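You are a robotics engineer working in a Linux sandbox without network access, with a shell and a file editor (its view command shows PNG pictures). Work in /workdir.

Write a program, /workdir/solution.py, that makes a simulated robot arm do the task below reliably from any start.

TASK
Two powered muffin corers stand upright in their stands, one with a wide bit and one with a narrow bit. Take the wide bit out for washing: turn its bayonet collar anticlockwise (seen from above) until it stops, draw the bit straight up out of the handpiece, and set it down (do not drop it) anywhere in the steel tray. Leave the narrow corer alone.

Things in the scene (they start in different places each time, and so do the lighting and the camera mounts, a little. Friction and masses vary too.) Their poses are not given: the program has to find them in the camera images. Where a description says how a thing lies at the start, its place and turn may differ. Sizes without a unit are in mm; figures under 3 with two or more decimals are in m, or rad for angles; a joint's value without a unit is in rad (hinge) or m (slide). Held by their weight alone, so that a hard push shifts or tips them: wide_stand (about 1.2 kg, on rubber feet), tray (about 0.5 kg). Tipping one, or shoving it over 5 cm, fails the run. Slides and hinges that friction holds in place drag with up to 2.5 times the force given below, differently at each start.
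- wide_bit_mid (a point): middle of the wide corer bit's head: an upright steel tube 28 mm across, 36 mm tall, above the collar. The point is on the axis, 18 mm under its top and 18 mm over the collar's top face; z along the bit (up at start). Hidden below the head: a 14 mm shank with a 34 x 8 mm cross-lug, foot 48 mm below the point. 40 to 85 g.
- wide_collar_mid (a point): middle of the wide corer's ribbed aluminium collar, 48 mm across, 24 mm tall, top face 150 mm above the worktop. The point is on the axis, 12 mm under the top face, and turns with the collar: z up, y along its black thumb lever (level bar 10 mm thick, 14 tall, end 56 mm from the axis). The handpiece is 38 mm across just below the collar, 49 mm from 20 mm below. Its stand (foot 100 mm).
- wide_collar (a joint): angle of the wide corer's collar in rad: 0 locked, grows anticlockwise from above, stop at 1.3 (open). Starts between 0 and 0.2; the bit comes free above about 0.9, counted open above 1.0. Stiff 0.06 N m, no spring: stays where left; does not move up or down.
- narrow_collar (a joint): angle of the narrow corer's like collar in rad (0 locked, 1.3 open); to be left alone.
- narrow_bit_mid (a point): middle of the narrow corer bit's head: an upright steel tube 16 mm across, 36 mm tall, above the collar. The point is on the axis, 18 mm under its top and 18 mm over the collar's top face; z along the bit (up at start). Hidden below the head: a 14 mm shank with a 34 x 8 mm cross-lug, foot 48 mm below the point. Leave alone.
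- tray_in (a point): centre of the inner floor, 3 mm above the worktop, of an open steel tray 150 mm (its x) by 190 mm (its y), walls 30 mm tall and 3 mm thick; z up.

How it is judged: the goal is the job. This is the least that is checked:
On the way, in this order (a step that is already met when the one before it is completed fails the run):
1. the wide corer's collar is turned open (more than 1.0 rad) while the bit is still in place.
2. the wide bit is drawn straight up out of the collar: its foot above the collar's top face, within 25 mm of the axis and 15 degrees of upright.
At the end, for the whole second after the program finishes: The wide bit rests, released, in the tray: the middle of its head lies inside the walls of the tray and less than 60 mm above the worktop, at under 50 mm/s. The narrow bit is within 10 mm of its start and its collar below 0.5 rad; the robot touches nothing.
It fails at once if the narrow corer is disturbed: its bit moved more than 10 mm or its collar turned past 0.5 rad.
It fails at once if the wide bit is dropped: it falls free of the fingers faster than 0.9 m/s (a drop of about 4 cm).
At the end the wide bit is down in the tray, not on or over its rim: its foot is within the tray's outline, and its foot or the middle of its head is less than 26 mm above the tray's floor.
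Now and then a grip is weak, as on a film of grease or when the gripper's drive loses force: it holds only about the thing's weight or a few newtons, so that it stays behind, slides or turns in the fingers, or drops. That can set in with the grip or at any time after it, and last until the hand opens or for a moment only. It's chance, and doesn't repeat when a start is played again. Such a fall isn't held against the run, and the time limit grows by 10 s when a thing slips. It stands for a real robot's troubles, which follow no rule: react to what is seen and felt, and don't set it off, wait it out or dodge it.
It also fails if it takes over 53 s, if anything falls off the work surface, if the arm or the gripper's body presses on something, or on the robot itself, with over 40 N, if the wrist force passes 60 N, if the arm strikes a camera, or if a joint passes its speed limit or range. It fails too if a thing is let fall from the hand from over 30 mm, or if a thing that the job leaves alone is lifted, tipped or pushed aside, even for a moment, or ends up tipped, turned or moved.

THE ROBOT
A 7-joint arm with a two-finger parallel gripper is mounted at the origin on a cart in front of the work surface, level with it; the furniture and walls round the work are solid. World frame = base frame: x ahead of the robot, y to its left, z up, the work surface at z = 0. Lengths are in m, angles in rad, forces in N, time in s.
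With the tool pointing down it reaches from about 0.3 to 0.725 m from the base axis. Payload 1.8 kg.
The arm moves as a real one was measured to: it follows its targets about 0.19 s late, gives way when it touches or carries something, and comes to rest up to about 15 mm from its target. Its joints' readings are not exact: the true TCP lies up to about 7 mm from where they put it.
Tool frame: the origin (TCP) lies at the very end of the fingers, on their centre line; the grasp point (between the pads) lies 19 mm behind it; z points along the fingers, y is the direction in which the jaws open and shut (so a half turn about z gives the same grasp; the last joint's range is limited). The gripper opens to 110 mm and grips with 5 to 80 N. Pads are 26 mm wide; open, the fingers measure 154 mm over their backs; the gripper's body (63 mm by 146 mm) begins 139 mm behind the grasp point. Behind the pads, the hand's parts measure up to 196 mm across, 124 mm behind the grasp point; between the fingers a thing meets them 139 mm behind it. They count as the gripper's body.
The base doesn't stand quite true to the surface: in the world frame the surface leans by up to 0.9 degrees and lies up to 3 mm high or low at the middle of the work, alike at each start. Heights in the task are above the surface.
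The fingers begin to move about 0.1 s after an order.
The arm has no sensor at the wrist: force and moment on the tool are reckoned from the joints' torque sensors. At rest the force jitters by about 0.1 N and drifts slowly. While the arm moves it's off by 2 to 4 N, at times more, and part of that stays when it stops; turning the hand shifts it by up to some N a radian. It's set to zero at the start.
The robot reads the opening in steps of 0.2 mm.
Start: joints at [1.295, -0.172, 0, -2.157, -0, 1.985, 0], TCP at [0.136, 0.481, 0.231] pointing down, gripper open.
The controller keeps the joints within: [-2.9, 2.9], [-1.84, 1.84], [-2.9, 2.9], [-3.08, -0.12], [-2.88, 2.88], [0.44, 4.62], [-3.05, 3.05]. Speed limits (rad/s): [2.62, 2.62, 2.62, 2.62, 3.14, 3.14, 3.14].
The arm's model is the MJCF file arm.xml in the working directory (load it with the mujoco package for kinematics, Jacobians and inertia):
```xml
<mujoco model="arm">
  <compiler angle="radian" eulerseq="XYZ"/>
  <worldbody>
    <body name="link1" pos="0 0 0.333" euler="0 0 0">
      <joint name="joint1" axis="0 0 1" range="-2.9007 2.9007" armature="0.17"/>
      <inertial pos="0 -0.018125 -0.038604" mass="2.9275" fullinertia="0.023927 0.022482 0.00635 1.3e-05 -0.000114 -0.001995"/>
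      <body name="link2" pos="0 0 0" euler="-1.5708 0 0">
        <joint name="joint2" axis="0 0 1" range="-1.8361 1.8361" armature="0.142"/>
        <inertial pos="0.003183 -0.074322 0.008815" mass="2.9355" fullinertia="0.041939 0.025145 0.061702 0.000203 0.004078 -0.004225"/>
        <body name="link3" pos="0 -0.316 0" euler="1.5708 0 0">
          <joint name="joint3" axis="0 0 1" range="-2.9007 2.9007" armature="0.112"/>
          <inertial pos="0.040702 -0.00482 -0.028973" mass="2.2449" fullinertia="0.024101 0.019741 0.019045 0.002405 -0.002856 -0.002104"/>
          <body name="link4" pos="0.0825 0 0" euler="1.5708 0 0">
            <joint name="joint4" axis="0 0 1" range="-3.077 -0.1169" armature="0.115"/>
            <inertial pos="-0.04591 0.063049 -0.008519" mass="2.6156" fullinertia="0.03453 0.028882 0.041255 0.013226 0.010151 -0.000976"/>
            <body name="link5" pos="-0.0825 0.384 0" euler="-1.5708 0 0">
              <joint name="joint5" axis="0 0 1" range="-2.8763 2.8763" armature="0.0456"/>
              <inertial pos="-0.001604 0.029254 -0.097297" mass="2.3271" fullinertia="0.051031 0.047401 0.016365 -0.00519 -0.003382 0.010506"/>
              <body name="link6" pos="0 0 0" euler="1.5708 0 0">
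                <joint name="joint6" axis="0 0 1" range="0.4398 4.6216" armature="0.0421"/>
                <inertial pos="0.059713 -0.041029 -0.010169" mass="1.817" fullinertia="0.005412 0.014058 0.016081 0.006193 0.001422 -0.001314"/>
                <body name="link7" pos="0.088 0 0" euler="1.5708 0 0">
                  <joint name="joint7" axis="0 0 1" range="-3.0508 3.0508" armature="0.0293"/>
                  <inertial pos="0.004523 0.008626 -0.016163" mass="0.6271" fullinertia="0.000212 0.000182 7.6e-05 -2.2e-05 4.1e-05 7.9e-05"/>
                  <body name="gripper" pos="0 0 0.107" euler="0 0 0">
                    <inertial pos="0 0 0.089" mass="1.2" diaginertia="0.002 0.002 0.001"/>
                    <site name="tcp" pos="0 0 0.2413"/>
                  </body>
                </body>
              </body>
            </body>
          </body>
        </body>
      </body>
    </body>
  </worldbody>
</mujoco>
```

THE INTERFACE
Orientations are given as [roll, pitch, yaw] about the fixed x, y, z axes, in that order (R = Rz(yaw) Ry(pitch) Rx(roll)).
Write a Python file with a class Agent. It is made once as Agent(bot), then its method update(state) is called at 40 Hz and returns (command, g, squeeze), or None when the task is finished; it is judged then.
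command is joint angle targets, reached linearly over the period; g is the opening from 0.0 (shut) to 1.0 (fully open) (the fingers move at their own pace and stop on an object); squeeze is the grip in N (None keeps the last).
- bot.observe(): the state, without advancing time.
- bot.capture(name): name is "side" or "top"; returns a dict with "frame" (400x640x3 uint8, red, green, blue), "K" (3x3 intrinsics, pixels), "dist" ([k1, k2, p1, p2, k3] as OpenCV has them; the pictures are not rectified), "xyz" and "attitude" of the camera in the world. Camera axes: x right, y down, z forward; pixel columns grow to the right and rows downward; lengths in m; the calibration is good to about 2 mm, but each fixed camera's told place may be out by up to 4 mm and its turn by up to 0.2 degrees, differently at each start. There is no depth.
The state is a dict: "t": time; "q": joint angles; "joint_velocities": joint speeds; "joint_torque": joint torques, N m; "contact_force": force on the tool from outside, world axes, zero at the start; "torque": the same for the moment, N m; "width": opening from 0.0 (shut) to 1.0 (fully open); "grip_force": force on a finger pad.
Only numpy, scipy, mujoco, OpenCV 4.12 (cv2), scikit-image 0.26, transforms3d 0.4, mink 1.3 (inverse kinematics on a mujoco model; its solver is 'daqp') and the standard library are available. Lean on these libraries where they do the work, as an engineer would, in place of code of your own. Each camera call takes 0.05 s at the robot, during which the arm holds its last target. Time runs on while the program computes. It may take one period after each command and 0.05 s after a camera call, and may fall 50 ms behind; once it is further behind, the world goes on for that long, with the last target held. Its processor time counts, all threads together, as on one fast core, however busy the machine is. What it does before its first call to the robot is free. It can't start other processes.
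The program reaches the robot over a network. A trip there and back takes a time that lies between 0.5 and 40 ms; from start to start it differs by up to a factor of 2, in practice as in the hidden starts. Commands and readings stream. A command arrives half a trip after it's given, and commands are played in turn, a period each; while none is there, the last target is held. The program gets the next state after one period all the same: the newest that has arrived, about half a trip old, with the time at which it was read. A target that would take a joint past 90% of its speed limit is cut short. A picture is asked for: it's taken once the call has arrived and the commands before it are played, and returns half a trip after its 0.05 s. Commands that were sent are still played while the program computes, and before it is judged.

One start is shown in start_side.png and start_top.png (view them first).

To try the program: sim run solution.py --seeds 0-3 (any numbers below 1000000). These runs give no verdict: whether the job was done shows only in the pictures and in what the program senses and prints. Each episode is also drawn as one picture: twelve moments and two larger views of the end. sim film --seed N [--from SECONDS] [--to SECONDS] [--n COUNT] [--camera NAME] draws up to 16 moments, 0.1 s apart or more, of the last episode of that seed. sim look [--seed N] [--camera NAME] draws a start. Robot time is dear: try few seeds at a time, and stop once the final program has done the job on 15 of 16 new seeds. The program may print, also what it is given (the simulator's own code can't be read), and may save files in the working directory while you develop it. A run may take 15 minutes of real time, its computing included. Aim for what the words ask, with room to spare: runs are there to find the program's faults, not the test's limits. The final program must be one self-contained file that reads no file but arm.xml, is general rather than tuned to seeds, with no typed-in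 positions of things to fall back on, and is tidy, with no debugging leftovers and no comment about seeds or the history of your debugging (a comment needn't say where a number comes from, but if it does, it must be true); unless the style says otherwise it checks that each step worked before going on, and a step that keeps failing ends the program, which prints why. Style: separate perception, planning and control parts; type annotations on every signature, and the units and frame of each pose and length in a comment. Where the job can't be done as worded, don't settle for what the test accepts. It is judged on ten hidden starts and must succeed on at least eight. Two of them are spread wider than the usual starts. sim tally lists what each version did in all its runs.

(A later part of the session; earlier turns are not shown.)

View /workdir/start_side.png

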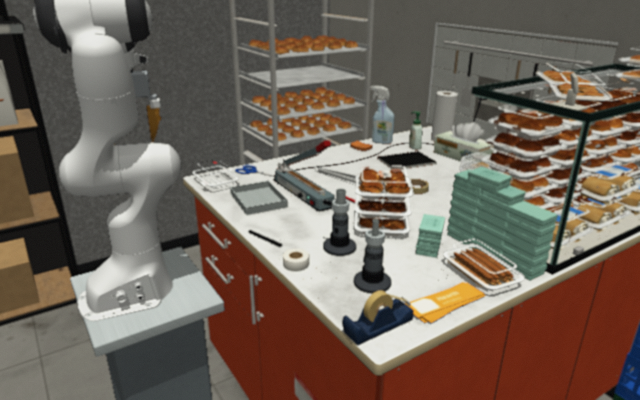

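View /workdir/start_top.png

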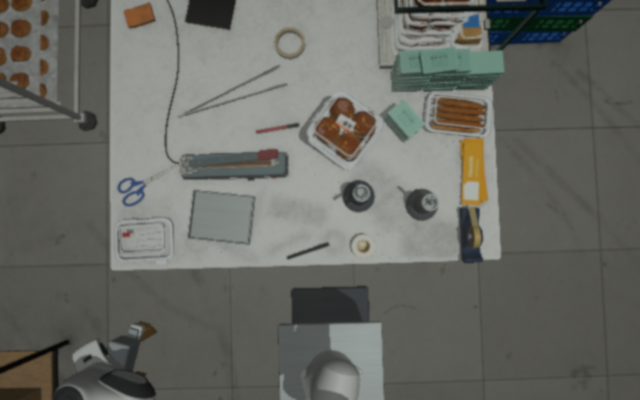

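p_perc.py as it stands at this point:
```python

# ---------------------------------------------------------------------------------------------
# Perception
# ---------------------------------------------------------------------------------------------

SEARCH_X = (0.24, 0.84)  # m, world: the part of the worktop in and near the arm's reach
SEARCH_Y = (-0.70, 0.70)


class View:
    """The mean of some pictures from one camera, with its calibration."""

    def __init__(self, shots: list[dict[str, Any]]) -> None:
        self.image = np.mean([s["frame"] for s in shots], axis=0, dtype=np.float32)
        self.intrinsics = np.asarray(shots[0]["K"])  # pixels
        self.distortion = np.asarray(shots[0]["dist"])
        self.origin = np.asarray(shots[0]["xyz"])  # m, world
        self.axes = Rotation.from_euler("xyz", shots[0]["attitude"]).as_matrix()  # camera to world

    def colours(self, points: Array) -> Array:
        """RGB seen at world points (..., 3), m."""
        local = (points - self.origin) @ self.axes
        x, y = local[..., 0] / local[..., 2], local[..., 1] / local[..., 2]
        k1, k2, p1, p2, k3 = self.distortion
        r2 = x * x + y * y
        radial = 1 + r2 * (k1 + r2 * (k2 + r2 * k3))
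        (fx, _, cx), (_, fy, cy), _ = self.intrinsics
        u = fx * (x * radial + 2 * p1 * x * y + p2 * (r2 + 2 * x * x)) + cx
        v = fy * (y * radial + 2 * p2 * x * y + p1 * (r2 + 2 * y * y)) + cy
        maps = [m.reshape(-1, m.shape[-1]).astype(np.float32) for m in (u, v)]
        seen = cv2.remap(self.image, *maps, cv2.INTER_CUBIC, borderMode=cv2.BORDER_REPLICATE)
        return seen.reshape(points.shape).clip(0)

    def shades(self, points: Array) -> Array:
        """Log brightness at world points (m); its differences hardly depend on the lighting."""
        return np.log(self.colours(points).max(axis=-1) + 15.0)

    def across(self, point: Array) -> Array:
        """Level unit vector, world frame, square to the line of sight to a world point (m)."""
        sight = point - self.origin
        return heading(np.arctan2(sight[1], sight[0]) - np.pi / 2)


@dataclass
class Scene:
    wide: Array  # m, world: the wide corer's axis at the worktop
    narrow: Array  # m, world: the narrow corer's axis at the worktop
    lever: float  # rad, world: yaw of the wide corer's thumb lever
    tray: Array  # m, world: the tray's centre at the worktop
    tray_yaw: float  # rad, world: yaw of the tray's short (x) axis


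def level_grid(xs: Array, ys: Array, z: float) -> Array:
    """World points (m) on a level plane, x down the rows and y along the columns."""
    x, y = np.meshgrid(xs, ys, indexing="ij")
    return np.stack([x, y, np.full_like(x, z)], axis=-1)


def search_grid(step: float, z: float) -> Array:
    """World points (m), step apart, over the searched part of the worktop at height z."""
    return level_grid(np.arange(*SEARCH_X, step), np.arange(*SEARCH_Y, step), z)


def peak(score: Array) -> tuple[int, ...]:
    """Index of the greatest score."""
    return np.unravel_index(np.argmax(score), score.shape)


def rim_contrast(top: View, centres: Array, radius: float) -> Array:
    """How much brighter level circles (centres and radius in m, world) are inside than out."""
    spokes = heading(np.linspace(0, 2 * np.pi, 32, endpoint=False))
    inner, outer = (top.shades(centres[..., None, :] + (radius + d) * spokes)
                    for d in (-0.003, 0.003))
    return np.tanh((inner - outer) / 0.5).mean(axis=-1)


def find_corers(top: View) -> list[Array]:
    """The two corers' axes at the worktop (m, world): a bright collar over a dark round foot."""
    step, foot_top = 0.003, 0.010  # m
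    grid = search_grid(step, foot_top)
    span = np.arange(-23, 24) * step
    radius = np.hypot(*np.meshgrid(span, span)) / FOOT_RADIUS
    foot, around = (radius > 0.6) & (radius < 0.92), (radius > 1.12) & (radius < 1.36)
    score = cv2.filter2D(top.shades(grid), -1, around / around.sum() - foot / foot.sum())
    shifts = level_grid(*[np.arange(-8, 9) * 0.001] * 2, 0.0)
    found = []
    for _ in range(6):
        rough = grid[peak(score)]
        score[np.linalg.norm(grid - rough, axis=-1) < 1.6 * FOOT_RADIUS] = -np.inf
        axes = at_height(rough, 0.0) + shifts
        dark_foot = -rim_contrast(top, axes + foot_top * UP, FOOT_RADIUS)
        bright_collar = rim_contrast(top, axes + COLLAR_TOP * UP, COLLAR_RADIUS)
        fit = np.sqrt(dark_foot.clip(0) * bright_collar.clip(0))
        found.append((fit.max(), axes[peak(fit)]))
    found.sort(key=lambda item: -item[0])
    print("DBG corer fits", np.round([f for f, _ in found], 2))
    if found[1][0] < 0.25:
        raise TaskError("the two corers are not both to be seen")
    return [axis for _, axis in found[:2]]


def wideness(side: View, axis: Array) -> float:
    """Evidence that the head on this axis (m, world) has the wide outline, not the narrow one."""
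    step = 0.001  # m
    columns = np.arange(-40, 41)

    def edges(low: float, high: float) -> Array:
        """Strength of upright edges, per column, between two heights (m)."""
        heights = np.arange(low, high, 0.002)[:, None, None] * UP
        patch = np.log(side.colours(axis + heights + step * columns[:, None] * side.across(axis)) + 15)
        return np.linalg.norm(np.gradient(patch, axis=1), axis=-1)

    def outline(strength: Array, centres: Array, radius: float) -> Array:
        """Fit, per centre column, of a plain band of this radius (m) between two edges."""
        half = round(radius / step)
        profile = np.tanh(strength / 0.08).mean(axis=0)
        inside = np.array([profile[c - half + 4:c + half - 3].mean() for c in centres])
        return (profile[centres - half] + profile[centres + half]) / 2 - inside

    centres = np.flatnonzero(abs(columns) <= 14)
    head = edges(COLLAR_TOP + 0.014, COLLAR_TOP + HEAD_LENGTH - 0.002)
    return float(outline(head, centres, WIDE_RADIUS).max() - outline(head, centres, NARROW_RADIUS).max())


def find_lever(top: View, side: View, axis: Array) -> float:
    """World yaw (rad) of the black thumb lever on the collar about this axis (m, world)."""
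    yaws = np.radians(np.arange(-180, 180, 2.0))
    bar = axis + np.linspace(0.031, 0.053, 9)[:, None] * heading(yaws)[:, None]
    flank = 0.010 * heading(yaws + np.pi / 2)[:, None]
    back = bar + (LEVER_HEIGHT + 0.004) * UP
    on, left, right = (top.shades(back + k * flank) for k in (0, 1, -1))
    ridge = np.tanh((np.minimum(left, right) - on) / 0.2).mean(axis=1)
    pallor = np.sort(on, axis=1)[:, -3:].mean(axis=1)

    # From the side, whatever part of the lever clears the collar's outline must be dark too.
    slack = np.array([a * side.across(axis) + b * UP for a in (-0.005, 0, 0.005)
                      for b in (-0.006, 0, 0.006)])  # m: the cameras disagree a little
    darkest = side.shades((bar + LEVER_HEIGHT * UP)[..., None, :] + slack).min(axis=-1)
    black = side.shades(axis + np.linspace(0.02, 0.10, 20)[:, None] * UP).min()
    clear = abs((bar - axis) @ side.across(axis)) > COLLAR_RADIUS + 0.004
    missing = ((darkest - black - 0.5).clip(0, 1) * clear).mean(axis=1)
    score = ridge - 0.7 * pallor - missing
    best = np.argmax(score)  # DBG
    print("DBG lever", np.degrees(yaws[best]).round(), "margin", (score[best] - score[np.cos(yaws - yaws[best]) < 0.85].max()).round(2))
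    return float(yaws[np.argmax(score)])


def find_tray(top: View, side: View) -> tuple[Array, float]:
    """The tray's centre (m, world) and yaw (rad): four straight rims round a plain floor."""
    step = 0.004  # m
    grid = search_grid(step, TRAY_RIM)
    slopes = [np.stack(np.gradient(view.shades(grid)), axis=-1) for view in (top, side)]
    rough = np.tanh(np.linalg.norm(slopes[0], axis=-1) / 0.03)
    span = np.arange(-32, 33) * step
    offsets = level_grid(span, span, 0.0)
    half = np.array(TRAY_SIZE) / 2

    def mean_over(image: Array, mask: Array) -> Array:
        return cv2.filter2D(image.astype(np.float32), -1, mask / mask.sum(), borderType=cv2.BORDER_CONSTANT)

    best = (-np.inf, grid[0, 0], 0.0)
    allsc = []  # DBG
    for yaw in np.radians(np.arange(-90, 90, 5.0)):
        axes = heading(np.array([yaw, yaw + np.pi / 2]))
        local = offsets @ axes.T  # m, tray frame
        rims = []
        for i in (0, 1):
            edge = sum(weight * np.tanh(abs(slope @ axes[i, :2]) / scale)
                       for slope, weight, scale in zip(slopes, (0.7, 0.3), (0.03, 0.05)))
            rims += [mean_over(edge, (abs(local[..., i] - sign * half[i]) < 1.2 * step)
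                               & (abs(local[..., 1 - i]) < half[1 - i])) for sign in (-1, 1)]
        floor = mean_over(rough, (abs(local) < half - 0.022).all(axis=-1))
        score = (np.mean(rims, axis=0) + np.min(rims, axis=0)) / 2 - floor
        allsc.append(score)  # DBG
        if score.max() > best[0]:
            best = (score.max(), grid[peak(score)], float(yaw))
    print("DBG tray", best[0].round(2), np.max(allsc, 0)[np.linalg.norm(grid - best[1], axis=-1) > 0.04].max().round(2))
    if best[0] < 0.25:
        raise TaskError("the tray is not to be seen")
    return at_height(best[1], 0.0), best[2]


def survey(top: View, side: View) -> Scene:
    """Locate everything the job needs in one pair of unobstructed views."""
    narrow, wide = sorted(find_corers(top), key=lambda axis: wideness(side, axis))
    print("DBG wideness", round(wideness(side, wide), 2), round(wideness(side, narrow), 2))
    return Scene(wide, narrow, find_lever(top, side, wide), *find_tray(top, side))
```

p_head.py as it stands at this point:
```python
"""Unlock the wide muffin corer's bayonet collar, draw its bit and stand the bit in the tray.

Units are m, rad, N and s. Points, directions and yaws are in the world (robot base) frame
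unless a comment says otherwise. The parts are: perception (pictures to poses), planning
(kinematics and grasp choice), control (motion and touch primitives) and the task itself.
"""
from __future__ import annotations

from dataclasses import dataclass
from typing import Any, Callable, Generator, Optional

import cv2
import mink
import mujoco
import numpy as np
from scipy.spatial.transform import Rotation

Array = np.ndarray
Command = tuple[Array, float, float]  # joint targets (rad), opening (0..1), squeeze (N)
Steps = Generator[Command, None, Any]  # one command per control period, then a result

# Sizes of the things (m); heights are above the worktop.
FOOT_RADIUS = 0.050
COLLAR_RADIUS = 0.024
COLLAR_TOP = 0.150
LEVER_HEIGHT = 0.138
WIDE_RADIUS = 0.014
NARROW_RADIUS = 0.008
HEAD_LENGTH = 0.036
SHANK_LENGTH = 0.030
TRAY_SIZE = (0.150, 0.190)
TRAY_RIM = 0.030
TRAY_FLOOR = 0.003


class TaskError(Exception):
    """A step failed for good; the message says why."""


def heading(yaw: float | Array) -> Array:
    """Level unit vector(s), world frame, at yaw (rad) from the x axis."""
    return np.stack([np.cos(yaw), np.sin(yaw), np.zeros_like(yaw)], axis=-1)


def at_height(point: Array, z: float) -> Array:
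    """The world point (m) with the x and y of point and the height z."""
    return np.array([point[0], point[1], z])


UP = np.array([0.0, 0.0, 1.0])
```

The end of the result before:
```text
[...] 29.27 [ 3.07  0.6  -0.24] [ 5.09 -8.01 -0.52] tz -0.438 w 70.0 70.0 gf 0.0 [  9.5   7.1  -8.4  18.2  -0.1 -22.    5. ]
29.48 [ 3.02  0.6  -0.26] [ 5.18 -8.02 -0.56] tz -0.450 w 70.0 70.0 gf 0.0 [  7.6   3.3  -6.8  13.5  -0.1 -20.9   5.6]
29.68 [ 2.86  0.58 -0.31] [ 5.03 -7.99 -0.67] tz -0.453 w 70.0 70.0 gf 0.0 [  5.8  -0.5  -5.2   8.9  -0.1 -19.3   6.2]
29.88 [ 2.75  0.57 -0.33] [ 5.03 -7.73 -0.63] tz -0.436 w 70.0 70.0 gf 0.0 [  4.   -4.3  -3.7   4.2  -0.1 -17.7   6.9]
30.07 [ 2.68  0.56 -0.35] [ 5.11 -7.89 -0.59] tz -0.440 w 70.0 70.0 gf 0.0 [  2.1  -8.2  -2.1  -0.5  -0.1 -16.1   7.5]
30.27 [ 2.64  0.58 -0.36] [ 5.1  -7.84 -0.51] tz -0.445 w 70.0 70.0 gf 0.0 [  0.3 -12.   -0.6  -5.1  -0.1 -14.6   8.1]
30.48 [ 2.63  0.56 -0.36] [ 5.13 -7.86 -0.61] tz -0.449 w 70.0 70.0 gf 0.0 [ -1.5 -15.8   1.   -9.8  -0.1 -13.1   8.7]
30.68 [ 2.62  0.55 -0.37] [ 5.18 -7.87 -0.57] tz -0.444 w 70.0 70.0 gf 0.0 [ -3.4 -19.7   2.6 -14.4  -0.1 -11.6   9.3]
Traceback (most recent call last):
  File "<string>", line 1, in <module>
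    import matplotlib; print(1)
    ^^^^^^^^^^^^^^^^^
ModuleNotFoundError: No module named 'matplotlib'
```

```bash
cd /workdir; cat > ident.py <<'E'
import pickle,numpy as np,mujoco
from scipy.optimize import least_squares
np.set_printoptions(suppress=True,linewidth=200,precision=3)
L=[l for l in pickle.load(open('data/e1.pkl','rb'))[3:]]
t=np.array([l['t'] for l in L]); q=np.array([l['q'] for l in L]); v=np.array([l['joint_velocities'] for l in L]); c=np.array([l['cmd'] for l in L])
print(np.unique(np.diff(t).round(3),return_counts=True))
a=np.gradient(v,t,axis=0)
m=mujoco.MjModel.from_xml_path('arm.xml'); d=mujoco.MjData(m); JP=[];JR=[];MA=[]
for qi,ai,vi in zip(q,a,v):
    d.qpos[:]=qi; d.qvel[:]=0; mujoco.mj_forward(m,d); g=d.qfrc_bias.copy(); d.qvel[:]=vi; mujoco.mj_forward(m,d)
    jp=np.zeros((3,7));jr=jp.copy(); mujoco.mj_jacBody(m,d,jp,jr,m.body('gripper').id); JP.append(jp.T@jp); JR.append(jr.T@jr); r=np.zeros(7); mujoco.mj_mulM(m,d,r,ai); MA.append(r+d.qfrc_bias-g)
JP,JR,MA=map(np.array,(JP,JR,MA)); ok=(abs(v)>.01)&((t<21)|(t>23.2))[:,None]; print(ok.sum(0))
mv=lambda A,x:np.einsum('nij,nj->ni',A,x)
for dl in (.025,.04,.055,.07,.09,.11):
    e=np.stack([np.interp(t-dl,t,c[:,i]) for i in range(7)],1)-q
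    def res(x):
        return ((np.array([40,30,50,25,35,25,10])*e+mv(JP,x[0]*e-x[1]*v)+mv(JR,x[2]*e-x[3]*v)-x[4:11]*v-x[11:18]*np.sign(v)-MA)[ok])
    r=least_squares(res,np.r_[500,30,15,2,4,6,5,5,3,2,1,np.ones(7)*.5],loss='soft_l1',f_scale=.1); print(dl,r.cost,r.x)
for l in L:
    if 16.2<l['t']<16.6 or 21.25<l['t']<21.7: print('%.2f'%l['t'],(l['p']-l['des'])*1e3,l['contact_force'],l['torque'],'w %.1f gf %.2f'%(l['width']*110,l['grip_force']))
E
python ident.py
```

View /workdir/pics/film_17_0.png

```text
(array([0.025]), array([1195]))
[132 242  68 254   0 172 222]
0.025 16.881533082039144 [154.21   14.599  -5.67   -0.971   9.25    8.542  79.066   6.709 550.884   4.308   1.918   0.523   0.587  -0.614   0.914   7.982   0.44    0.067]
0.04 15.767328953151868 [ 173.605   16.079   -5.299   -0.832    8.619    8.292   75.904    6.624 -303.42     4.107    1.788    0.518    0.589   -0.562    0.907    6.393    0.44     0.074]
0.055 15.466943349890528 [ 190.422   16.165   -4.977   -0.696    8.03     8.055   71.59     6.521 -106.135    3.856    1.633    0.514    0.606   -0.477    0.903    0.535    0.442    0.081]
0.07 16.30577119395054 [ 205.844   15.08    -4.985   -0.605    7.48     7.835   68.803    6.426 -471.331    3.569    1.454    0.507    0.624   -0.415    0.914    1.431    0.438    0.081]
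0.09 18.816117337254493 [ 221.025   12.778   -6.315   -0.715    6.771    7.565   67.277    6.148 2758.558    3.171    1.286    0.488    0.625   -0.382    0.952   42.007    0.41     0.062]
0.11 21.872465521966074 [ 230.658    9.397   -9.559   -0.958    5.948    7.225   69.17     5.66  -211.582    2.757    1.027    0.445    0.617   -0.422    1.01     2.394    0.351    0.019]
16.23 [-0.617 -0.057  0.165] [ -3.939 -12.965   0.193] [-2.211  0.577 -0.588] w 29.9 gf 0.00
16.25 [-0.617 -0.069  0.155] [ -3.962 -12.975   0.248] [-2.217  0.566 -0.592] w 29.5 gf 0.00
16.27 [-0.61  -0.04   0.166] [ -3.993 -12.97    0.277] [-2.227  0.577 -0.588] w 29.1 gf 0.00
16.30 [-0.62  -0.053  0.156] [ -3.944 -13.011   0.21 ] [-2.214  0.577 -0.595] w 28.7 gf 0.00
16.32 [-0.615 -0.041  0.162] [ -4.175 -12.931   0.351] [-2.192  0.635 -0.598] w 28.4 gf 0.08
16.35 [-0.614 -0.057  0.153] [ -4.521 -12.857   0.433] [-2.174  0.735 -0.609] w 27.8 gf 0.23
16.38 [-0.648 -0.033  0.133] [ -4.779 -12.837   0.549] [-2.163  0.806 -0.6  ] w 27.4 gf 0.61
16.40 [-0.653  0.007  0.126] [ -4.733 -12.937   0.731] [-2.191  0.809 -0.6  ] w 27.0 gf 1.65
16.43 [-0.662  0.047  0.12 ] [ -4.661 -12.861   0.733] [-2.205  0.812 -0.604] w 26.7 gf 3.03
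16.45 [-0.667  0.085  0.126] [ -4.504 -12.919   0.67 ] [-2.216  0.761 -0.585] w 26.3 gf 4.64
16.48 [-0.657  0.091  0.151] [ -4.473 -12.84    0.625] [-2.202  0.768 -0.586] w 25.9 gf 6.61
16.50 [-0.657  0.097  0.154] [ -4.345 -12.935   0.551] [-2.243  0.724 -0.591] w 25.7 gf 10.14
16.52 [-0.662  0.093  0.142] [ -4.37  -12.992   0.584] [-2.238  0.726 -0.581] w 25.7 gf 10.00
16.55 [-0.668  0.093  0.142] [ -4.319 -12.89    0.605] [-2.246  0.695 -0.59 ] w 25.7 gf 10.00
16.57 [-0.663  0.086  0.14 ] [ -4.302 -12.953   0.551] [-2.228  0.716 -0.586] w 25.7 gf 10.00
21.27 [0.964 1.711 0.589] [ 5.315 -8.953 -0.774] [-1.497 -0.896 -0.504] w 45.6 gf 0.00
21.30 [0.965 1.695 0.592] [ 5.247 -8.955 -0.836] [-1.505 -0.877 -0.495] w 45.0 gf 0.05
21.32 [0.966 1.706 0.592] [ 5.057 -9.305 -0.722] [-1.607 -0.804 -0.498] w 44.6 gf 0.21
21.35 [0.961 1.685 0.586] [ 4.934 -9.613 -0.473] [-1.706 -0.784 -0.507] w 44.3 gf 0.35
21.38 [0.969 1.671 0.593] [ 4.814 -9.74  -0.22 ] [-1.78  -0.722 -0.513] w 43.9 gf 0.49
21.40 [0.97  1.602 0.588] [ 4.759 -9.825 -0.118] [-1.834 -0.689 -0.509] w 43.5 gf 0.60
21.43 [0.965 1.517 0.597] [ 4.82  -9.616 -0.108] [-1.785 -0.677 -0.497] w 43.1 gf 0.59
21.45 [0.987 1.426 0.623] [ 4.472 -9.576 -0.122] [-1.781 -0.578 -0.495] w 42.7 gf 0.64
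21.48 [1.004 1.3   0.666] [ 4.31  -9.671 -0.098] [-1.831 -0.553 -0.497] w 42.4 gf 0.70
21.50 [0.989 1.18  0.69 ] [ 4.392 -9.607 -0.171] [-1.803 -0.559 -0.502] w 42.0 gf 0.69
21.52 [0.979 1.061 0.722] [ 4.335 -9.456 -0.233] [-1.792 -0.552 -0.503] w 41.4 gf 0.66
21.55 [0.966 0.946 0.774] [ 4.398 -9.56  -0.292] [-1.814 -0.575 -0.502] w 41.0 gf 0.68
21.57 [0.939 0.847 0.807] [ 4.534 -9.681 -0.392] [-1.837 -0.584 -0.497] w 40.7 gf 0.68
21.60 [0.938 0.768 0.862] [ 4.588 -9.808 -0.344] [-1.863 -0.587 -0.495] w 40.3 gf 0.72
21.62 [0.919 0.678 0.895] [ 4.5   -9.857 -0.407] [-1.875 -0.585 -0.497] w 39.9 gf 0.71
21.65 [0.924 0.619 0.963] [ 4.49  -9.73  -0.398] [-1.869 -0.577 -0.492] w 39.5 gf 0.72
21.68 [0.918 0.545 0.999] [ 4.472 -9.713 -0.626] [-1.85  -0.548 -0.494] w 39.2 gf 0.74
```

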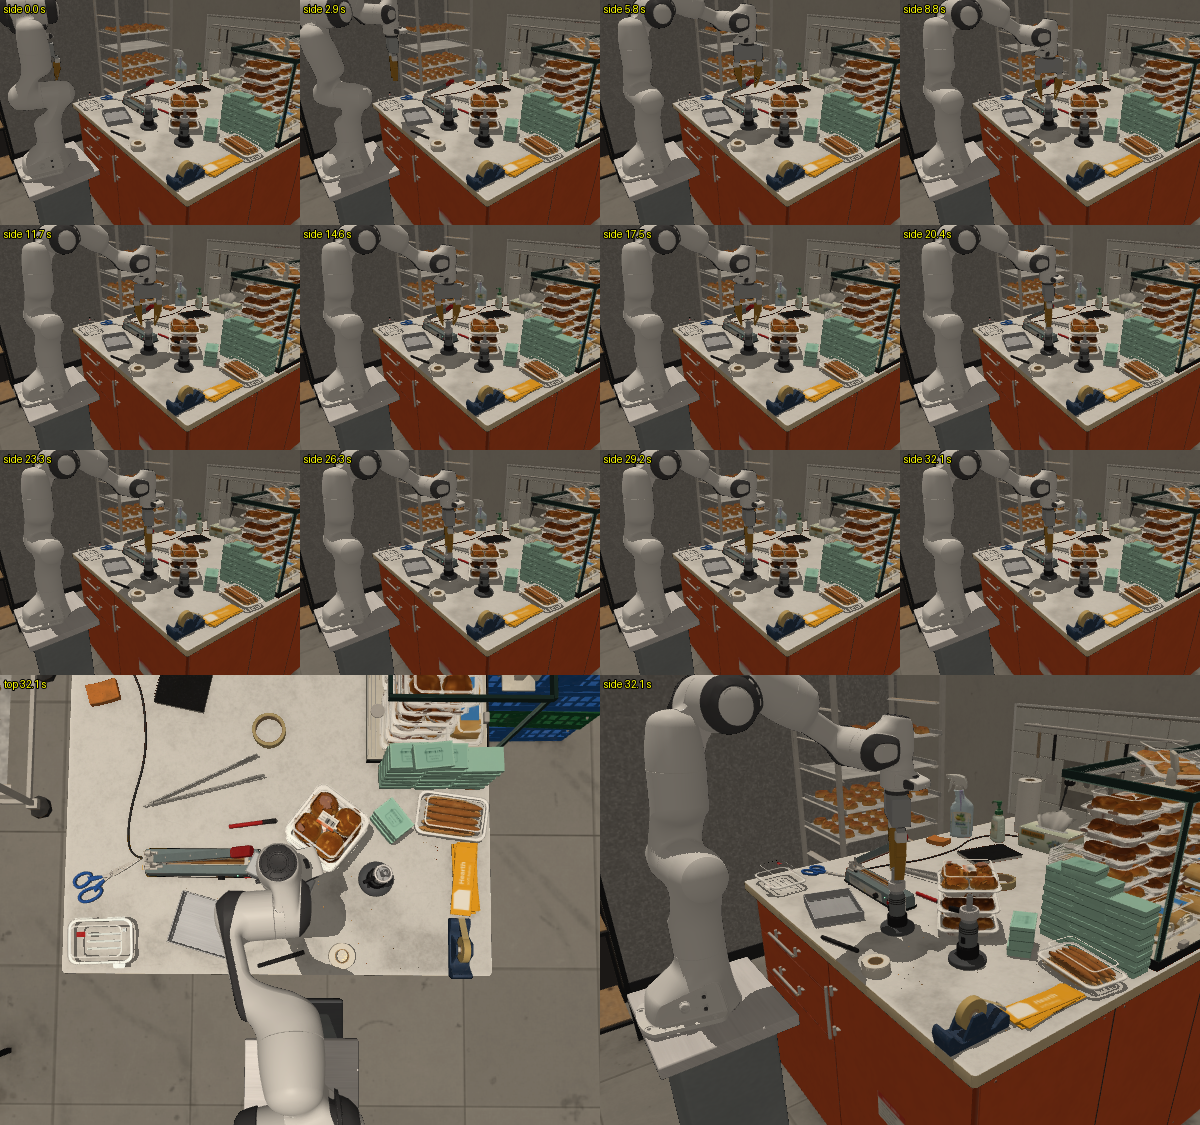

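```bash
cd /workdir; sed -i '/^for dl in/,$d' ident.py; cat >> ident.py <<'E'
for dl in (.025,.05,.075):
    e=np.stack([np.interp(t-dl,t,c[:,i]) for i in range(7)],1)-q
    for j in (0,1,2,3,5,6):
        k=ok[:,j]; A=np.c_[v[k,j],np.sign(v[k,j]),MA[k,j],np.ones(k.sum())]; x=np.linalg.lstsq(A,e[k,j])[0]
        print(dl,j+1,'tau %.3f D %.4f Kp %.0f off %.4f'%(x[0],x[1],1/x[2],x[3]),'rms %.4f'%(A@x-e[k,j]).std())
print(c[::60,2],q[::60,2])
E
python ident.py
```

```text
(array([0.025]), array([1195]))
[132 242  68 254   0 172 222]
0.025 1 tau 0.178 D 0.0138 Kp 77 off -0.0009 rms 0.0034
0.025 2 tau 0.251 D 0.0134 Kp 79 off -0.0020 rms 0.0148
0.025 3 tau -0.057 D 0.0122 Kp -116 off 0.0090 rms 0.0056
0.025 4 tau 0.208 D 0.0256 Kp 65 off 0.0038 rms 0.0152
0.025 6 tau 0.161 D 0.0236 Kp -10 off -0.0017 rms 0.0148
0.025 7 tau 0.216 D 0.0171 Kp 2 off 0.0015 rms 0.0127
0.05 1 tau 0.155 D 0.0136 Kp 106 off -0.0005 rms 0.0031
0.05 2 tau 0.232 D 0.0132 Kp 92 off -0.0025 rms 0.0132
0.05 3 tau -0.078 D 0.0124 Kp -117 off 0.0089 rms 0.0056
0.05 4 tau 0.192 D 0.0250 Kp 81 off 0.0035 rms 0.0130
0.05 6 tau 0.149 D 0.0230 Kp -13 off -0.0018 rms 0.0132
0.05 7 tau 0.193 D 0.0158 Kp 3 off 0.0014 rms 0.0106
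0.075 1 tau 0.131 D 0.0133 Kp 157 off -0.0002 rms 0.0029
0.075 2 tau 0.212 D 0.0131 Kp 111 off -0.0030 rms 0.0121
0.075 3 tau -0.101 D 0.0126 Kp -117 off 0.0088 rms 0.0055
0.075 4 tau 0.175 D 0.0244 Kp 107 off 0.0034 rms 0.0113
0.075 6 tau 0.135 D 0.0225 Kp -19 off -0.0018 rms 0.0119
0.075 7 tau 0.170 D 0.0149 Kp 6 off 0.0014 rms 0.0093
[ 0.     0.    -0.     0.012  0.018  0.018  0.018  0.017  0.017  0.017  0.017  0.017  0.017  0.017  0.017  0.017  0.008 -0.005 -0.013 -0.012] [-0.001 -0.007 -0.016 -0.012  0.     0.     0.     0.     0.     0.     0.     0.001  0.004  0.004  0.004  0.008  0.008  0.005  0.    -0.004]
```

```bash
cd /workdir; cat > s1.py <<'E'
import numpy as np, itertools
P=np.array(list(itertools.product([.003,.012,.025],[.65,1,1.35],[2,3,4],[.006,.02,.15],[-1,1])))  # M/Kp, D scale, delay, step, preload
def sim(k,fr,eps,lead,ki):
    M,D,dl,S=P[:,0],P[:,1]*.018,P[:,2].astype(int),P[:,3]; n=len(P); q=np.zeros(n);v=q.copy();I=q.copy();U=[P[:,4]*.5*D]*6;R=[q.copy()]*4;E=[]
    for i in range(80):
        u=min(i/24,1); r=S*u**3*(10-15*u+6*u*u); R.append(r); vr=(R[-1]-R[-2])*40; e=R[-4]-q; ev=(R[-3]-R[-5])*20-v
        I=np.clip(I+ki*.025*np.clip(e,-.003,.003),-.012,.012)
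        U.append(r+.15*vr+k*e+I+fr*.018*np.tanh((e+lead*ev+.2*vr)/eps)); uu=np.array(U[-6:])[-dl,np.arange(n)]
        for _ in range(10):
            f=uu-q-.16*v; v2=v+f/M*.0025; v=np.sign(v2)*np.maximum(abs(v2)-D/M*.0025,0); q=q+v*.0025
        E.append(q-S)
    E=np.abs(np.array(E))*1e3; return E[38].mean(),E[38].max(),E[50:].mean(),E[50:].max()
o=[(sim(*p),p) for p in itertools.product([0,.4,.8],[.6,.8,1],[.002,.004],[.1,.2],[0,2,4])]
for r,p in sorted(o,key=lambda x:x[0][0]+x[0][2]+.2*x[0][1]+.2*x[0][3])[:12]: print(np.round(r,2),p)
E
python s1.py
```

```text
[1.42 7.05 0.92 5.51] (0.8, 1, 0.002, 0.1, 4)
[1.68 7.62 0.95 3.97] (0.8, 1, 0.002, 0.2, 4)
[1.71 6.08 1.1  4.95] (0.8, 0.8, 0.002, 0.1, 4)
[1.49 7.53 1.09 4.78] (0.8, 1, 0.002, 0.1, 2)
[1.78 7.32 1.19 4.  ] (0.8, 1, 0.002, 0.2, 2)
[1.62 8.04 1.37 4.23] (0.8, 1, 0.002, 0.1, 0)
[1.93 5.51 1.47 4.99] (0.8, 0.8, 0.002, 0.1, 2)
[1.84 6.99 1.28 5.43] (0.8, 1, 0.004, 0.1, 4)
[1.9  6.95 1.54 4.  ] (0.8, 1, 0.002, 0.2, 0)
[2.08 7.71 1.33 4.63] (0.8, 1, 0.004, 0.2, 4)
[2.17 6.09 1.53 5.12] (0.8, 0.8, 0.004, 0.1, 4)
[1.94 7.56 1.58 4.75] (0.8, 1, 0.004, 0.1, 2)
```

```bash
cd /workdir; cat > p_perc2.py <<'E'

def change(before: View, after: View, points: Array) -> Array:
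    """How much the log colour at world points (m) differs between two views of one camera."""
    ratio = np.log((after.colours(points) + 15) / (before.colours(points) + 15))
    exposure = np.median(np.log((after.image[::8, ::8] + 15) / (before.image[::8, ::8] + 15)), axis=(0, 1))
    return abs(ratio - exposure).max(axis=-1)


def find_loose_bit(before: Views, after: Views, scene: Scene) -> Optional[tuple[Array, float]]:
    """Middle (m, world) and lengthwise yaw (rad) of what is new on the worktop in both views."""
    step = 0.002  # m
    grid = search_grid(step, WIDE_RADIUS)
    top, side = (change(old, new, grid).astype(np.float32) for old, new in zip(before, after))
    eye = after[0].origin
    for z in (LEVER_HEIGHT, COLLAR_TOP + HEAD_LENGTH):  # the turned lever and the emptied collar
        behind = eye + (at_height(scene.wide, z) - eye) * (eye[2] - WIDE_RADIUS) / (eye[2] - z)
        top[np.linalg.norm(grid - behind, axis=-1) < 0.035] = 0.0
    solid = cv2.morphologyEx((top > 0.05).astype(np.uint8), cv2.MORPH_CLOSE, np.ones((5, 5)))
    count, labels = cv2.connectedComponents(cv2.morphologyEx(solid, cv2.MORPH_OPEN, np.ones((4, 4))))
    both = np.minimum(top, 0.3) * (cv2.dilate(side, np.ones((5, 5))) > 0.08)
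    weights = np.bincount(labels.ravel(), both.ravel(), count)[1:]
    print("DBG blobs", np.sort(weights)[::-1].round(1))
    if count < 2 or weights.max() < 6.0:
        return None
    blob = labels == 1 + np.argmax(weights)
    middle = np.average(grid[blob], axis=0, weights=top[blob])
    length = np.linalg.eigh(np.cov(grid[blob][:, :2].T, aweights=top[blob]))[1][:, -1]
    return middle, float(np.arctan2(length[1], length[0]))


def in_tray(point: Array, scene: Scene) -> bool:
    """Whether a world point (m) lies well inside the tray's walls."""
    local = heading(scene.tray_yaw + np.array([0.0, np.pi / 2])) @ (point - scene.tray)  # m, tray frame
    return bool((abs(local) < np.array(TRAY_SIZE) / 2 - 0.010).all())

E
python - <<'E'
s=open('p_perc.py').read()
s=s.replace('''@dataclass
class Scene''','''Views = tuple[View, View]  # top, side


@dataclass
class Scene''')
open('p_perc.py','w').write(s)
E
cat > p_ctl.py <<'E'

def jaw_yaw(direction: float, point: Array, wrist: float) -> float:
    """Of the world yaws (rad) that put the jaws along direction at a world point (m), the one
    that leaves the last joint nearest to the angle wrist (rad)."""
    return nearest(direction, np.arctan2(point[1], point[0]) - wrist - np.pi / 2, np.pi)


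def progress(duration: float, ramp: float) -> Array:
    """Shares (0..1] of a move done, one per period: duration (s) at full speed plus one ramp (s)."""
    speed = np.convolve(np.ones(max(1, round(duration / PERIOD))), np.hanning(round(ramp / PERIOD) + 2)[1:-1])
    return np.cumsum(speed) / speed.sum()


# ---------------------------------------------------------------------------------------------
# Control
# ---------------------------------------------------------------------------------------------

STROKE = 0.110  # m: the gripper's full opening
LAG = 0.15  # s: how far ahead the targets are led, as the arm follows late
STICTION = np.array([0.012, 0.015, 0.012, 0.023, 0.018, 0.021, 0.015])  # rad of target error


class Arm:
    """Motion and touch primitives. Each is a generator that yields one command per period."""

    def __init__(self, kinematics: Kinematics, state: dict[str, Any]) -> None:
        self.kinematics = kinematics
        self.forces: deque[Array] = deque(maxlen=3)
        self.twists: deque[float] = deque(maxlen=3)
        self.opening = STROKE  # m, as ordered
        self.squeeze = 10.0  # N, as ordered
        self.sense(state)
        self.relax()

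    def sense(self, state: dict[str, Any]) -> None:
        """Take in the newest readings."""
        self.q = np.array(state["q"])  # rad
        self.speeds = np.array(state["joint_velocities"])  # rad/s
        self.tcp, self.yaw = self.kinematics.pose(self.q)  # m and rad, world
        self.width = state["width"] * STROKE  # m
        self.pad_force = state["grip_force"]  # N
        self.forces.append(np.array(state["contact_force"]))
        self.twists.append(-state["joint_torque"][6])
        self.force = np.mean(self.forces, axis=0)  # N, world; only its changes can be trusted
        self.twist = float(np.mean(self.twists))  # N m that the wrist exerts about world z

    def relax(self) -> None:
        """Aim for where the arm is now, so that it pushes on nothing."""
        self.path = deque([self.q] * 5, maxlen=5)  # rad: the latest wanted joint angles
        self.trim = np.zeros(7)  # rad

    def command(self, targets: Array) -> Command:
        """Joint targets (rad) together with the standing order to the gripper."""
        return targets, self.opening / STROKE, self.squeeze

    def track(self, wanted: Array) -> Command:
        """Command that makes the joints follow wanted (rad) in spite of lag and stiction."""
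        self.path.append(wanted)
        speed = (self.path[-1] - self.path[-2]) / PERIOD
        error = self.path[-4] - self.q  # the readings answer to commands some periods old
        slip = (self.path[-3] - self.path[-5]) / (2 * PERIOD) - self.speeds
        self.trim = np.clip(self.trim + 4.0 * PERIOD * error.clip(-0.003, 0.003), -0.012, 0.012)
        unstick = STICTION * np.tanh((error + 0.15 * slip + 0.2 * speed) / 0.002)
        return self.command(wanted + LAG * speed + 0.8 * error.clip(-0.03, 0.03) + self.trim + unstick)

    def rest(self, duration: float) -> Steps:
        """Stand still, yielding to any contact, for a duration (s)."""
        self.relax()
        for _ in range(round(duration / PERIOD)):
            yield self.command(self.path[-1])

    def move(self, tcp: Array, yaw: float, speed: float, within: float = 0.010,
             stop: Callable[[], bool] = lambda: False) -> Steps:
        """Go straight to a TCP (m, world) and jaw yaw (rad, world) at speed (m/s), and settle to
        within a distance (m). The result is True if stop() ended the move early."""
        start, start_yaw = self.kinematics.pose(self.path[-1])
        distance, turn = np.linalg.norm(tcp - start), abs(yaw - start_yaw)
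        ramp = 0.7 if turn > 0.5 or min(distance, speed) > 0.15 else 0.3  # s
        shares = progress(max(distance / speed, turn / 1.8), ramp)
        for i, share in enumerate(np.r_[shares, np.ones(round(1.0 / PERIOD))]):
            if stop():
                self.relax()
                return True
            if (i >= len(shares) and np.linalg.norm(self.tcp - tcp) < within
                    and abs(self.speeds).max() < 25 * within):
                break
            yield self.track(self.kinematics.joints(
                start + share * (tcp - start), start_yaw + share * (yaw - start_yaw), self.path[-1]))
        print("DBG move", (tcp * 1e3).round(), "err", ((self.tcp - tcp) * 1e3).round(1), len(shares), i - len(shares))
        if np.linalg.norm(self.tcp - tcp) > 0.020:
            raise TaskError(f"the arm does not get to {tcp.round(3)}")
        return False

    def lower(self, tcp: Array, yaw: float, speed: float, within: float = 0.002,
              watch: Callable[[], bool] = lambda: False) -> Steps:
        """Move down to a TCP (m, world); the result is True if the tool met something on the way."""
        free = self.force[2]
        return (yield from self.move(tcp, yaw, speed, within, lambda: watch() or self.force[2] - free > 3.5))

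    def open(self, opening: float) -> Steps:
        """Open the fingers to an opening (m) with the arm at rest."""
        self.opening = opening
        self.relax()
        for _ in range(round(1.5 / PERIOD)):
            if self.width > opening - 0.003:
                return
            yield self.command(self.path[-1])
        raise TaskError("the gripper does not open")

    def close(self, pace: float, force: float) -> Steps:
        """Close at a pace (m/s) until a pad feels force (N); the result is False if none does."""
        self.relax()
        self.opening = self.width
        for _ in range(round((self.width / pace + 0.3) / PERIOD)):
            if self.pad_force > force:
                return self.width > EMPTY
            self.opening = max(0.0, self.opening - pace * PERIOD)
            yield self.command(self.path[-1])
        return False

    def grip(self, squeeze: float) -> Steps:
        """Close gently and hold with squeeze (N); the result says whether a thing is held firmly."""
        self.squeeze = squeeze
        yield from self.close(0.04, 3.0)
        self.opening = 0.0
        yield from self.rest(0.3)
        print("DBG grip", round(self.width * 1e3, 1), round(self.pad_force, 1), (self.tcp * 1e3).round(1))
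        return self.width > EMPTY and self.pad_force > 0.6 * squeeze

    def feel_offset(self, radius: float) -> Steps:
        """Close until a pad touches an upright cylinder of this radius (m). The result is the world
        vector (m) along the jaws from the TCP to its axis, or None if nothing is there."""
        yield from self.rest(0.15)
        history = [self.force]
        for command in self.close(0.025, 0.25):
            yield command
            history.append(self.force)
        if self.width < EMPTY:
            return None
        offset, jaws = max(0.0, self.width / 2 + 0.0004 - radius), heading(self.yaw)
        self.opening = self.width - 0.001
        free = np.mean(history[-12:-3] or history[:1], axis=0)
        yield from self.rest(0.1)
        push = (self.force - free) @ jaws
        print("DBG feel", round(offset * 1e3, 1), round(push, 2), round(self.pad_force, 2))
        return np.sign(push) * offset * jaws

    def turn_to_stop(self, brisk: float, most: float) -> Steps:
        """Turn the wrist anticlockwise, slowly after the angle brisk and no further than most (rad).
        The result is the angle (rad) at which a stop was felt, or None."""
        self.relax()
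        targets, start_yaw, free = self.q.copy(), self.yaw, self.twist
        drags = []  # N m
        for _ in range(round(5.0 / PERIOD)):
            turned, drag = self.yaw - start_yaw, self.twist - free
            if turned > 0.1:
                drags.append(drag)
            if drag > (np.median(drags) + 0.12 if len(drags) > 10 else 0.40) and drag > 0.22:
                print("DBG stop", round(turned, 2), round(drag, 2), np.median(drags or [0]).round(2))
                yield from self.rest(0.1)
                return turned
            if turned > most:
                break
            targets = targets - np.eye(7)[6] * PERIOD * (0.9 if turned < brisk else 0.3)
            yield self.command(targets)
        yield from self.rest(0.1)
        return None


# ---------------------------------------------------------------------------------------------
# Task
# ---------------------------------------------------------------------------------------------

TRAVEL_HEIGHT = 0.27  # m, world: at this TCP height a carried bit clears the corers
TIP_CLEARANCE = 0.005  # m between the fingertips and what lies under the bit when it is gripped
ATTEMPTS = 4


class BitLost(Exception):
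    """The bit is not, or no longer, between the fingers."""


class Job:
    """The steps of the task, each checked before the next begins."""

    def __init__(self, bot: Any, arm: Arm) -> None:
        self.bot = bot
        self.arm = arm
        self.lookout = (arm.tcp, arm.yaw)  # m and rad, world: here the arm hides nothing
        self.first_views = self.look()
        self.scene = survey(*self.first_views)
        # m, world as the joint readings have it: the middle of the collar's top face.
        self.collar = at_height(self.scene.wide, COLLAR_TOP)
        print("DBG", self.scene)

    def look(self) -> Views:
        """Fresh pictures from both cameras."""
        top, side = (View([self.bot.capture(name) for _ in range(2)]) for name in ("top", "side"))
        return top, side

    def travel(self, point: Array, yaw: float, stop: Callable[[], bool] = lambda: False) -> Steps:
        """Rise to the travel height and cross to above a world point (m), with a jaw yaw (rad)."""
        arm = self.arm
        if arm.tcp[2] < TRAVEL_HEIGHT - 0.05:
            yield from arm.move(at_height(arm.tcp, TRAVEL_HEIGHT - 0.03), arm.yaw, 0.35, 0.03, stop)
        yield from arm.move(at_height(point, TRAVEL_HEIGHT), yaw, 0.40, 0.010, stop)

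    def centre_on_head(self, yaw: float) -> Steps:
        """Correct the collar's place by touching the bit's head, last with this jaw yaw (rad)."""
        arm = self.arm
        middle = HEAD_LENGTH / 2 * UP
        arm.opening = 0.070
        yield from self.travel(self.collar, yaw + np.pi / 2)
        yield from arm.move(self.collar + (HEAD_LENGTH + 0.020) * UP, yaw + np.pi / 2, 0.15, 0.004)
        if (yield from arm.lower(self.collar + middle, yaw + np.pi / 2, 0.07)):
            raise TaskError("the fingers are blocked on the way down to the bit")
        for jaws in (yaw + np.pi / 2, yaw):
            yield from arm.move(self.collar + middle, jaws, 0.05, 0.002)
            offset = yield from arm.feel_offset(WIDE_RADIUS)
            if offset is None:
                raise TaskError("the bit is not where the cameras show it")
            self.collar += heading(jaws) * ((arm.tcp + offset - self.collar) @ heading(jaws))
            yield from arm.open(0.060)

    def touch_collar(self, yaw: float) -> Steps:
        """Correct the collar's height by touching its top face, the jaws at yaw (rad, world)."""
        arm = self.arm
        yield from arm.move(self.collar + 0.015 * UP, yaw, 0.05, 0.002)
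        arm.opening = 2 * WIDE_RADIUS + 0.008
        yield from arm.rest(0.3)
        if not (yield from arm.lower(self.collar - 0.020 * UP, yaw, 0.025)):
            raise TaskError("the collar is not under the bit")
        self.collar[2] = arm.tcp[2]
        print("DBG collar", (self.collar * 1e3).round(1), ((self.collar - at_height(self.scene.wide, .15)) * 1e3).round(1))
        yield from arm.move(self.collar + TIP_CLEARANCE * UP, yaw, 0.05, 0.002)

    def check_bit_is_wide(self) -> Steps:
        """Gauge the head between the pads."""
        yield from self.arm.close(0.03, 2.0)
        print("DBG gauge", self.arm.width)
        if self.arm.width < WIDE_RADIUS + NARROW_RADIUS:
            raise TaskError("the bit that looked wide gauges narrow")

    def unlock(self, yaw: float) -> Steps:
        """Grip the collar, the jaws at yaw (rad, world), and turn it until its stop is felt."""
        arm = self.arm
        hold = self.collar - 0.025 * UP  # m, world: fingertips just under the collar
        clear = 2 * COLLAR_RADIUS + 0.018  # m of opening
        first_yaw = yaw
        yield from arm.open(clear)
        if (yield from arm.lower(hold, yaw, 0.06)):
            raise TaskError("the fingers are blocked on the way down to the collar")
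        for _ in range(ATTEMPTS):
            if (yield from arm.grip(20.0)):
                turned = yield from arm.turn_to_stop(0.85 if yaw == first_yaw else 0.0, 1.45)
                if turned is not None and arm.yaw - first_yaw > 1.0:
                    yield from arm.open(clear)
                    return
                # A collar that slipped has left its lever nearer to the trailing finger.
                yaw = arm.yaw - (0.5 if turned is None else 0.0)
            print("the collar's stop was not felt: gripping it again")
            yield from arm.open(clear)
            yield from arm.move(hold, yaw, 0.05, 0.002)
        raise TaskError("the collar does not turn to its stop")

    def still_held(self) -> bool:
        """A stop condition for moves with the bit: it raises BitLost once the fingers are empty."""
        if self.arm.width < EMPTY:
            raise BitLost
        return False

    def draw(self) -> Steps:
        """Grip the bit's head and draw the bit straight up to the travel height."""
        arm = self.arm
        yaw = arm.yaw
        hold = self.collar + TIP_CLEARANCE * UP
        for _ in range(ATTEMPTS):
            yield from arm.lower(hold, yaw, 0.07)
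            if (yield from arm.grip(30.0)):
                start, free = arm.tcp, arm.force[2]
                failed = yield from arm.move(
                    start + (SHANK_LENGTH + 0.012) * UP, yaw, 0.045, 0.010,
                    lambda: arm.width < WIDE_RADIUS or free - arm.force[2] > 7.0)
                if not failed:
                    yield from arm.move(at_height(start, TRAVEL_HEIGHT), yaw, 0.15, 0.010, self.still_held)
                    return
                if arm.width > WIDE_RADIUS:
                    print("the bit is caught: turning the collar again")
                    yield from arm.move(start, yaw, 0.04, 0.003)
                    yield from self.unlock(yaw)
                    yaw = arm.yaw
                    continue
            print("the bit stayed behind: gripping it again")
            yield from arm.open(0.060)
        raise TaskError("the bit does not come out")

    def pick_up(self, middle: Array, lengthwise: float) -> Steps:
        """Pick up a bit that lies with its middle (m, world) and lengthwise yaw (rad) as given."""
        arm = self.arm
        if not 0.28 < np.hypot(*middle[:2]) < 0.75:
            raise TaskError("the bit has fallen out of reach")
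        yaw = jaw_yaw(lengthwise + np.pi / 2, middle, 0.0)
        arm.opening = 0.064
        yield from self.travel(middle, yaw)
        yield from arm.lower(at_height(middle, 0.05), yaw, 0.20, 0.004)
        yield from arm.lower(at_height(middle, -0.020), yaw, 0.04)
        yield from arm.move(arm.tcp + 0.003 * UP, yaw, 0.05, 0.002)
        if not (yield from arm.grip(30.0)):
            raise BitLost

    def set_down(self) -> Steps:
        """Carry the bit to the tray's centre, lower it until it is borne, and let go."""
        arm, tray = self.arm, self.scene.tray
        yaw = nearest(self.scene.tray_yaw + np.pi / 2, (arm.yaw + self.lookout[1]) / 2, np.pi)
        yield from self.travel(tray, yaw, self.still_held)
        # The slow part begins high enough for a bit that has slid down to the fingertips.
        above = at_height(tray, TRAY_FLOOR + SHANK_LENGTH + HEAD_LENGTH + 0.012)
        yield from arm.move(above, yaw, 0.25, 0.004, self.still_held)
        if not (yield from arm.lower(at_height(tray, -0.020), yaw, 0.03, watch=self.still_held)):
            raise TaskError("the tray's floor is not felt")
        print("DBG floor", arm.tcp.round(4))
        yield from arm.rest(0.3)
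        for opening in np.linspace(arm.width, arm.width + 0.010, 16):
            arm.opening = opening
            yield arm.command(arm.path[-1])
        yield from arm.open(0.065)

    def look_again(self) -> Steps:
        """Go back to the lookout; the result is the loose bit's pose (m and rad, world), or None."""
        yield from self.arm.open(0.065)
        yield from self.travel(*self.lookout)
        self.arm.opening = STROKE
        yield from self.arm.move(*self.lookout, 0.15, 0.003)
        yield from self.arm.rest(0.1)
        self.last_views = self.look()  # DBG
        return find_loose_bit(self.first_views, self.look(), self.scene)

    def run(self) -> Steps:
        """The whole job."""
        yaw = jaw_yaw(self.scene.lever + np.pi / 2, self.collar, 1.1)  # leaves the wrist room to turn
        yield from self.centre_on_head(yaw)
        yield from self.touch_collar(yaw)
        yield from self.check_bit_is_wide()
        yield from self.unlock(yaw)
        yaw, fetch = self.arm.yaw, self.draw()
        for _ in range(ATTEMPTS):
            try:
                yield from fetch
                yield from self.set_down()
            except BitLost:
                print("the bit has slipped from the fingers: looking for it")
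            loose = yield from self.look_again()
            print("DBG loose", loose)
            if loose is None:
                yield from self.travel(self.collar, yaw)
                fetch = self.draw()
            elif in_tray(loose[0], self.scene):
                print("done: the wide bit is seen in the tray")
                return
            else:
                fetch = self.pick_up(*loose)
        raise TaskError("the bit keeps slipping")


class Agent:
    """Feeds the readings to the job and hands its commands to the robot."""

    def __init__(self, bot: Any) -> None:
        cv2.setNumThreads(1)
        self.bot = bot
        self.arm = Arm(Kinematics(), bot.observe())
        self.steps = self.work()

    def work(self) -> Steps:
        """Do the job; if it can't be done, say why and stop."""
        try:
            self.job = Job(self.bot, self.arm)  # DBG
            yield from self.job.run()  # DBG
            #REL yield from Job(self.bot, self.arm).run()
        except TaskError as error:
            print(f"giving up: {error}")
            yield from self.arm.rest(0.2)

    def update(self, state: dict[str, Any]) -> Optional[Command]:
        """The next command, or None once the job has ended."""
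        self.arm.sense(state)
        return next(self.steps, None)
E
python - <<'E'
s=open('p_head.py').read()
s=s.replace('from dataclasses','from collections import deque\nfrom dataclasses')
s=s.replace('\n\nUP = np.array([0.0, 0.0, 1.0])\n','')
s=s.replace('# Sizes of','''PERIOD = 0.025  # s between commands
UP = np.array([0.0, 0.0, 1.0])
EMPTY = 0.004  # m: at a smaller opening the fingers hold nothing

# Sizes of''')
open('p_head.py','w').write(s)
E
cat > p_dbg.py <<'E'

import pickle,time,builtins
_T=[0]
def print(*a): builtins.print('%.1f'%_T[0],*[x[4:] if isinstance(x,str) and x.startswith('DBG') else x for x in a])
_A=Agent
class Agent(_A):
    log=None
    def update(s,st):
        _T[0]=st['t']; s.log=s.log or []
        c=super().update(st); g=s.steps; names=[]
        while g is not None and hasattr(g,'gi_code'): names.append(g.gi_code.co_name); g=g.gi_yieldfrom
        if c is None:
            j=getattr(s,'job',None); fn='data/run%d.pkl'%(time.time_ns()%10**9); print('LOG',fn)
            pickle.dump(dict(log=s.log,first=j and [vars(v) for v in j.first_views],last=[vars(v) for v in getattr(j,'last_views',[])],scene=j and vars(j.scene)),open(fn,'wb'))
        else: s.log.append(dict(st,cmd=c[0],g=c[1],p=s.arm.tcp,yaw=s.arm.yaw,tag='/'.join(names[2:])))
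        return c
E
cat > b.sh <<'E'
cat p_head.py p_perc.py p_perc2.py p_kin.py p_ctl.py > full.py
grep -v DBG full.py | sed 's/#REL //' > solution.py
cat full.py p_dbg.py $2 > exp.py
[ -z "$1" ] && exit
sim run exp.py --seeds $1 > out.txt
awk '/^seed/{s=$2; sub(":","",s)} /LOG data/{print "mv " $3 " data/log" s ".pkl"}' out.txt | sh
E
cat > sh.py <<'E'
import pickle,numpy as np,sys
np.set_printoptions(suppress=True,linewidth=200,precision=1)
L=pickle.load(open(f'data/log{sys.argv[1]}.pkl','rb'))['log']; a,b,n=map(float,sys.argv[2:5])
for l in [l for l in L if a<=l['t']<=b][::int(n)]: print('%.2f'%l['t'],l['p']*1e3,'yaw %.2f'%l['yaw'],l['contact_force'],'t7 %.3f w %.1f gf %.1f'%(l['joint_torque'][6],l['width']*110,l['grip_force']),l['tag'])
E
sh b.sh 0-1; cat out.txt
```

```text
seed 0: ran (8.04 s, 0.64 s of it while the program computed)
  peaks (forces smoothed over 0.04 s; joint_speed as a share of its limit): {'wrist_N': 5.02, 'joint_speed': 0.38}
  printed:
    0.0 corer fits [0.79 0.58 0.17 0.16 0.02 0.  ]
    0.0 wideness 0.1 -0.24
    0.0 lever 64.0 margin 0.92
    0.0 tray 0.73 0.35
    0.0  Scene(wide=array([0.561, 0.047, 0.   ]), narrow=array([ 0.604, -0.207,  0.   ]), lever=1.117010721276371, tray=array([0.464, 0.256, 0.   ]), tray_yaw=-0.2617993877991494)
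    3.1 move [561.  47. 270.] err [ 3.8  1.2 -3.5] 88 0
    4.8 move [561.  47. 206.] err [-7.9  1.9 -3.1] 28 39
    6.5 giving up: the fingers are blocked on the way down to the bit
    6.7 LOG data/run924774879.pkl
seed 1: ran (21.72 s, 0.65 s of it while the program computed)
  peaks (forces smoothed over 0.04 s; joint_speed as a share of its limit): {'wrist_N': 13.46, 'joint_speed': 0.6}
  printed:
    0.0 corer fits [0.77 0.45 0.26 0.2  0.13 0.  ]
    0.0 wideness 0.31 -0.03
    0.0 lever 120.0 margin 0.53
    0.0 tray 0.68 0.33
    0.0  Scene(wide=array([ 0.496, -0.292,  0.   ]), narrow=array([ 0.497, -0.044,  0.   ]), lever=2.0943951023931953, tray=array([0.476, 0.164, 0.   ]), tray_yaw=0.17453292519943295)
    3.7 move [ 496. -292.  270.] err [ 4.1 -2.1 -3.6] 112 0
    5.4 move [ 496. -292.  206.] err [ 2.1 -6.5  8.1] 28 39
    7.2 move [ 496. -292.  168.] err [10.1  3.2  8. ] 33 39
    8.5 move [ 496. -292.  168.] err [-6.7  2.8 -6.1] 12 39
    10.0 feel 7.6 1.28 0.62
    12.8 move [ 501. -301.  168.] err [10.4  2.7  1.9] 62 39
    14.1 feel 5.0 1.54 0.9
    15.8 move [ 496. -304.  165.] err [-3.2  2.9  2.5] 18 39
    16.8 collar [ 495.7 -304.4  149.7] [ -0.3 -12.4  -0.3]
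    18.3 move [ 496. -304.  155.] err [-5.7 -2.6 -1.3] 18 39
    18.3 gauge 0.035936651583710406
    20.2 giving up: the fingers are blocked on the way down to the collar
    20.4 LOG data/run156796915.pkl
seed 0 drawn, picture: /workdir/pics/film_19_0.png
seed 1 drawn, picture: /workdir/pics/film_19_1.png
2 run
```

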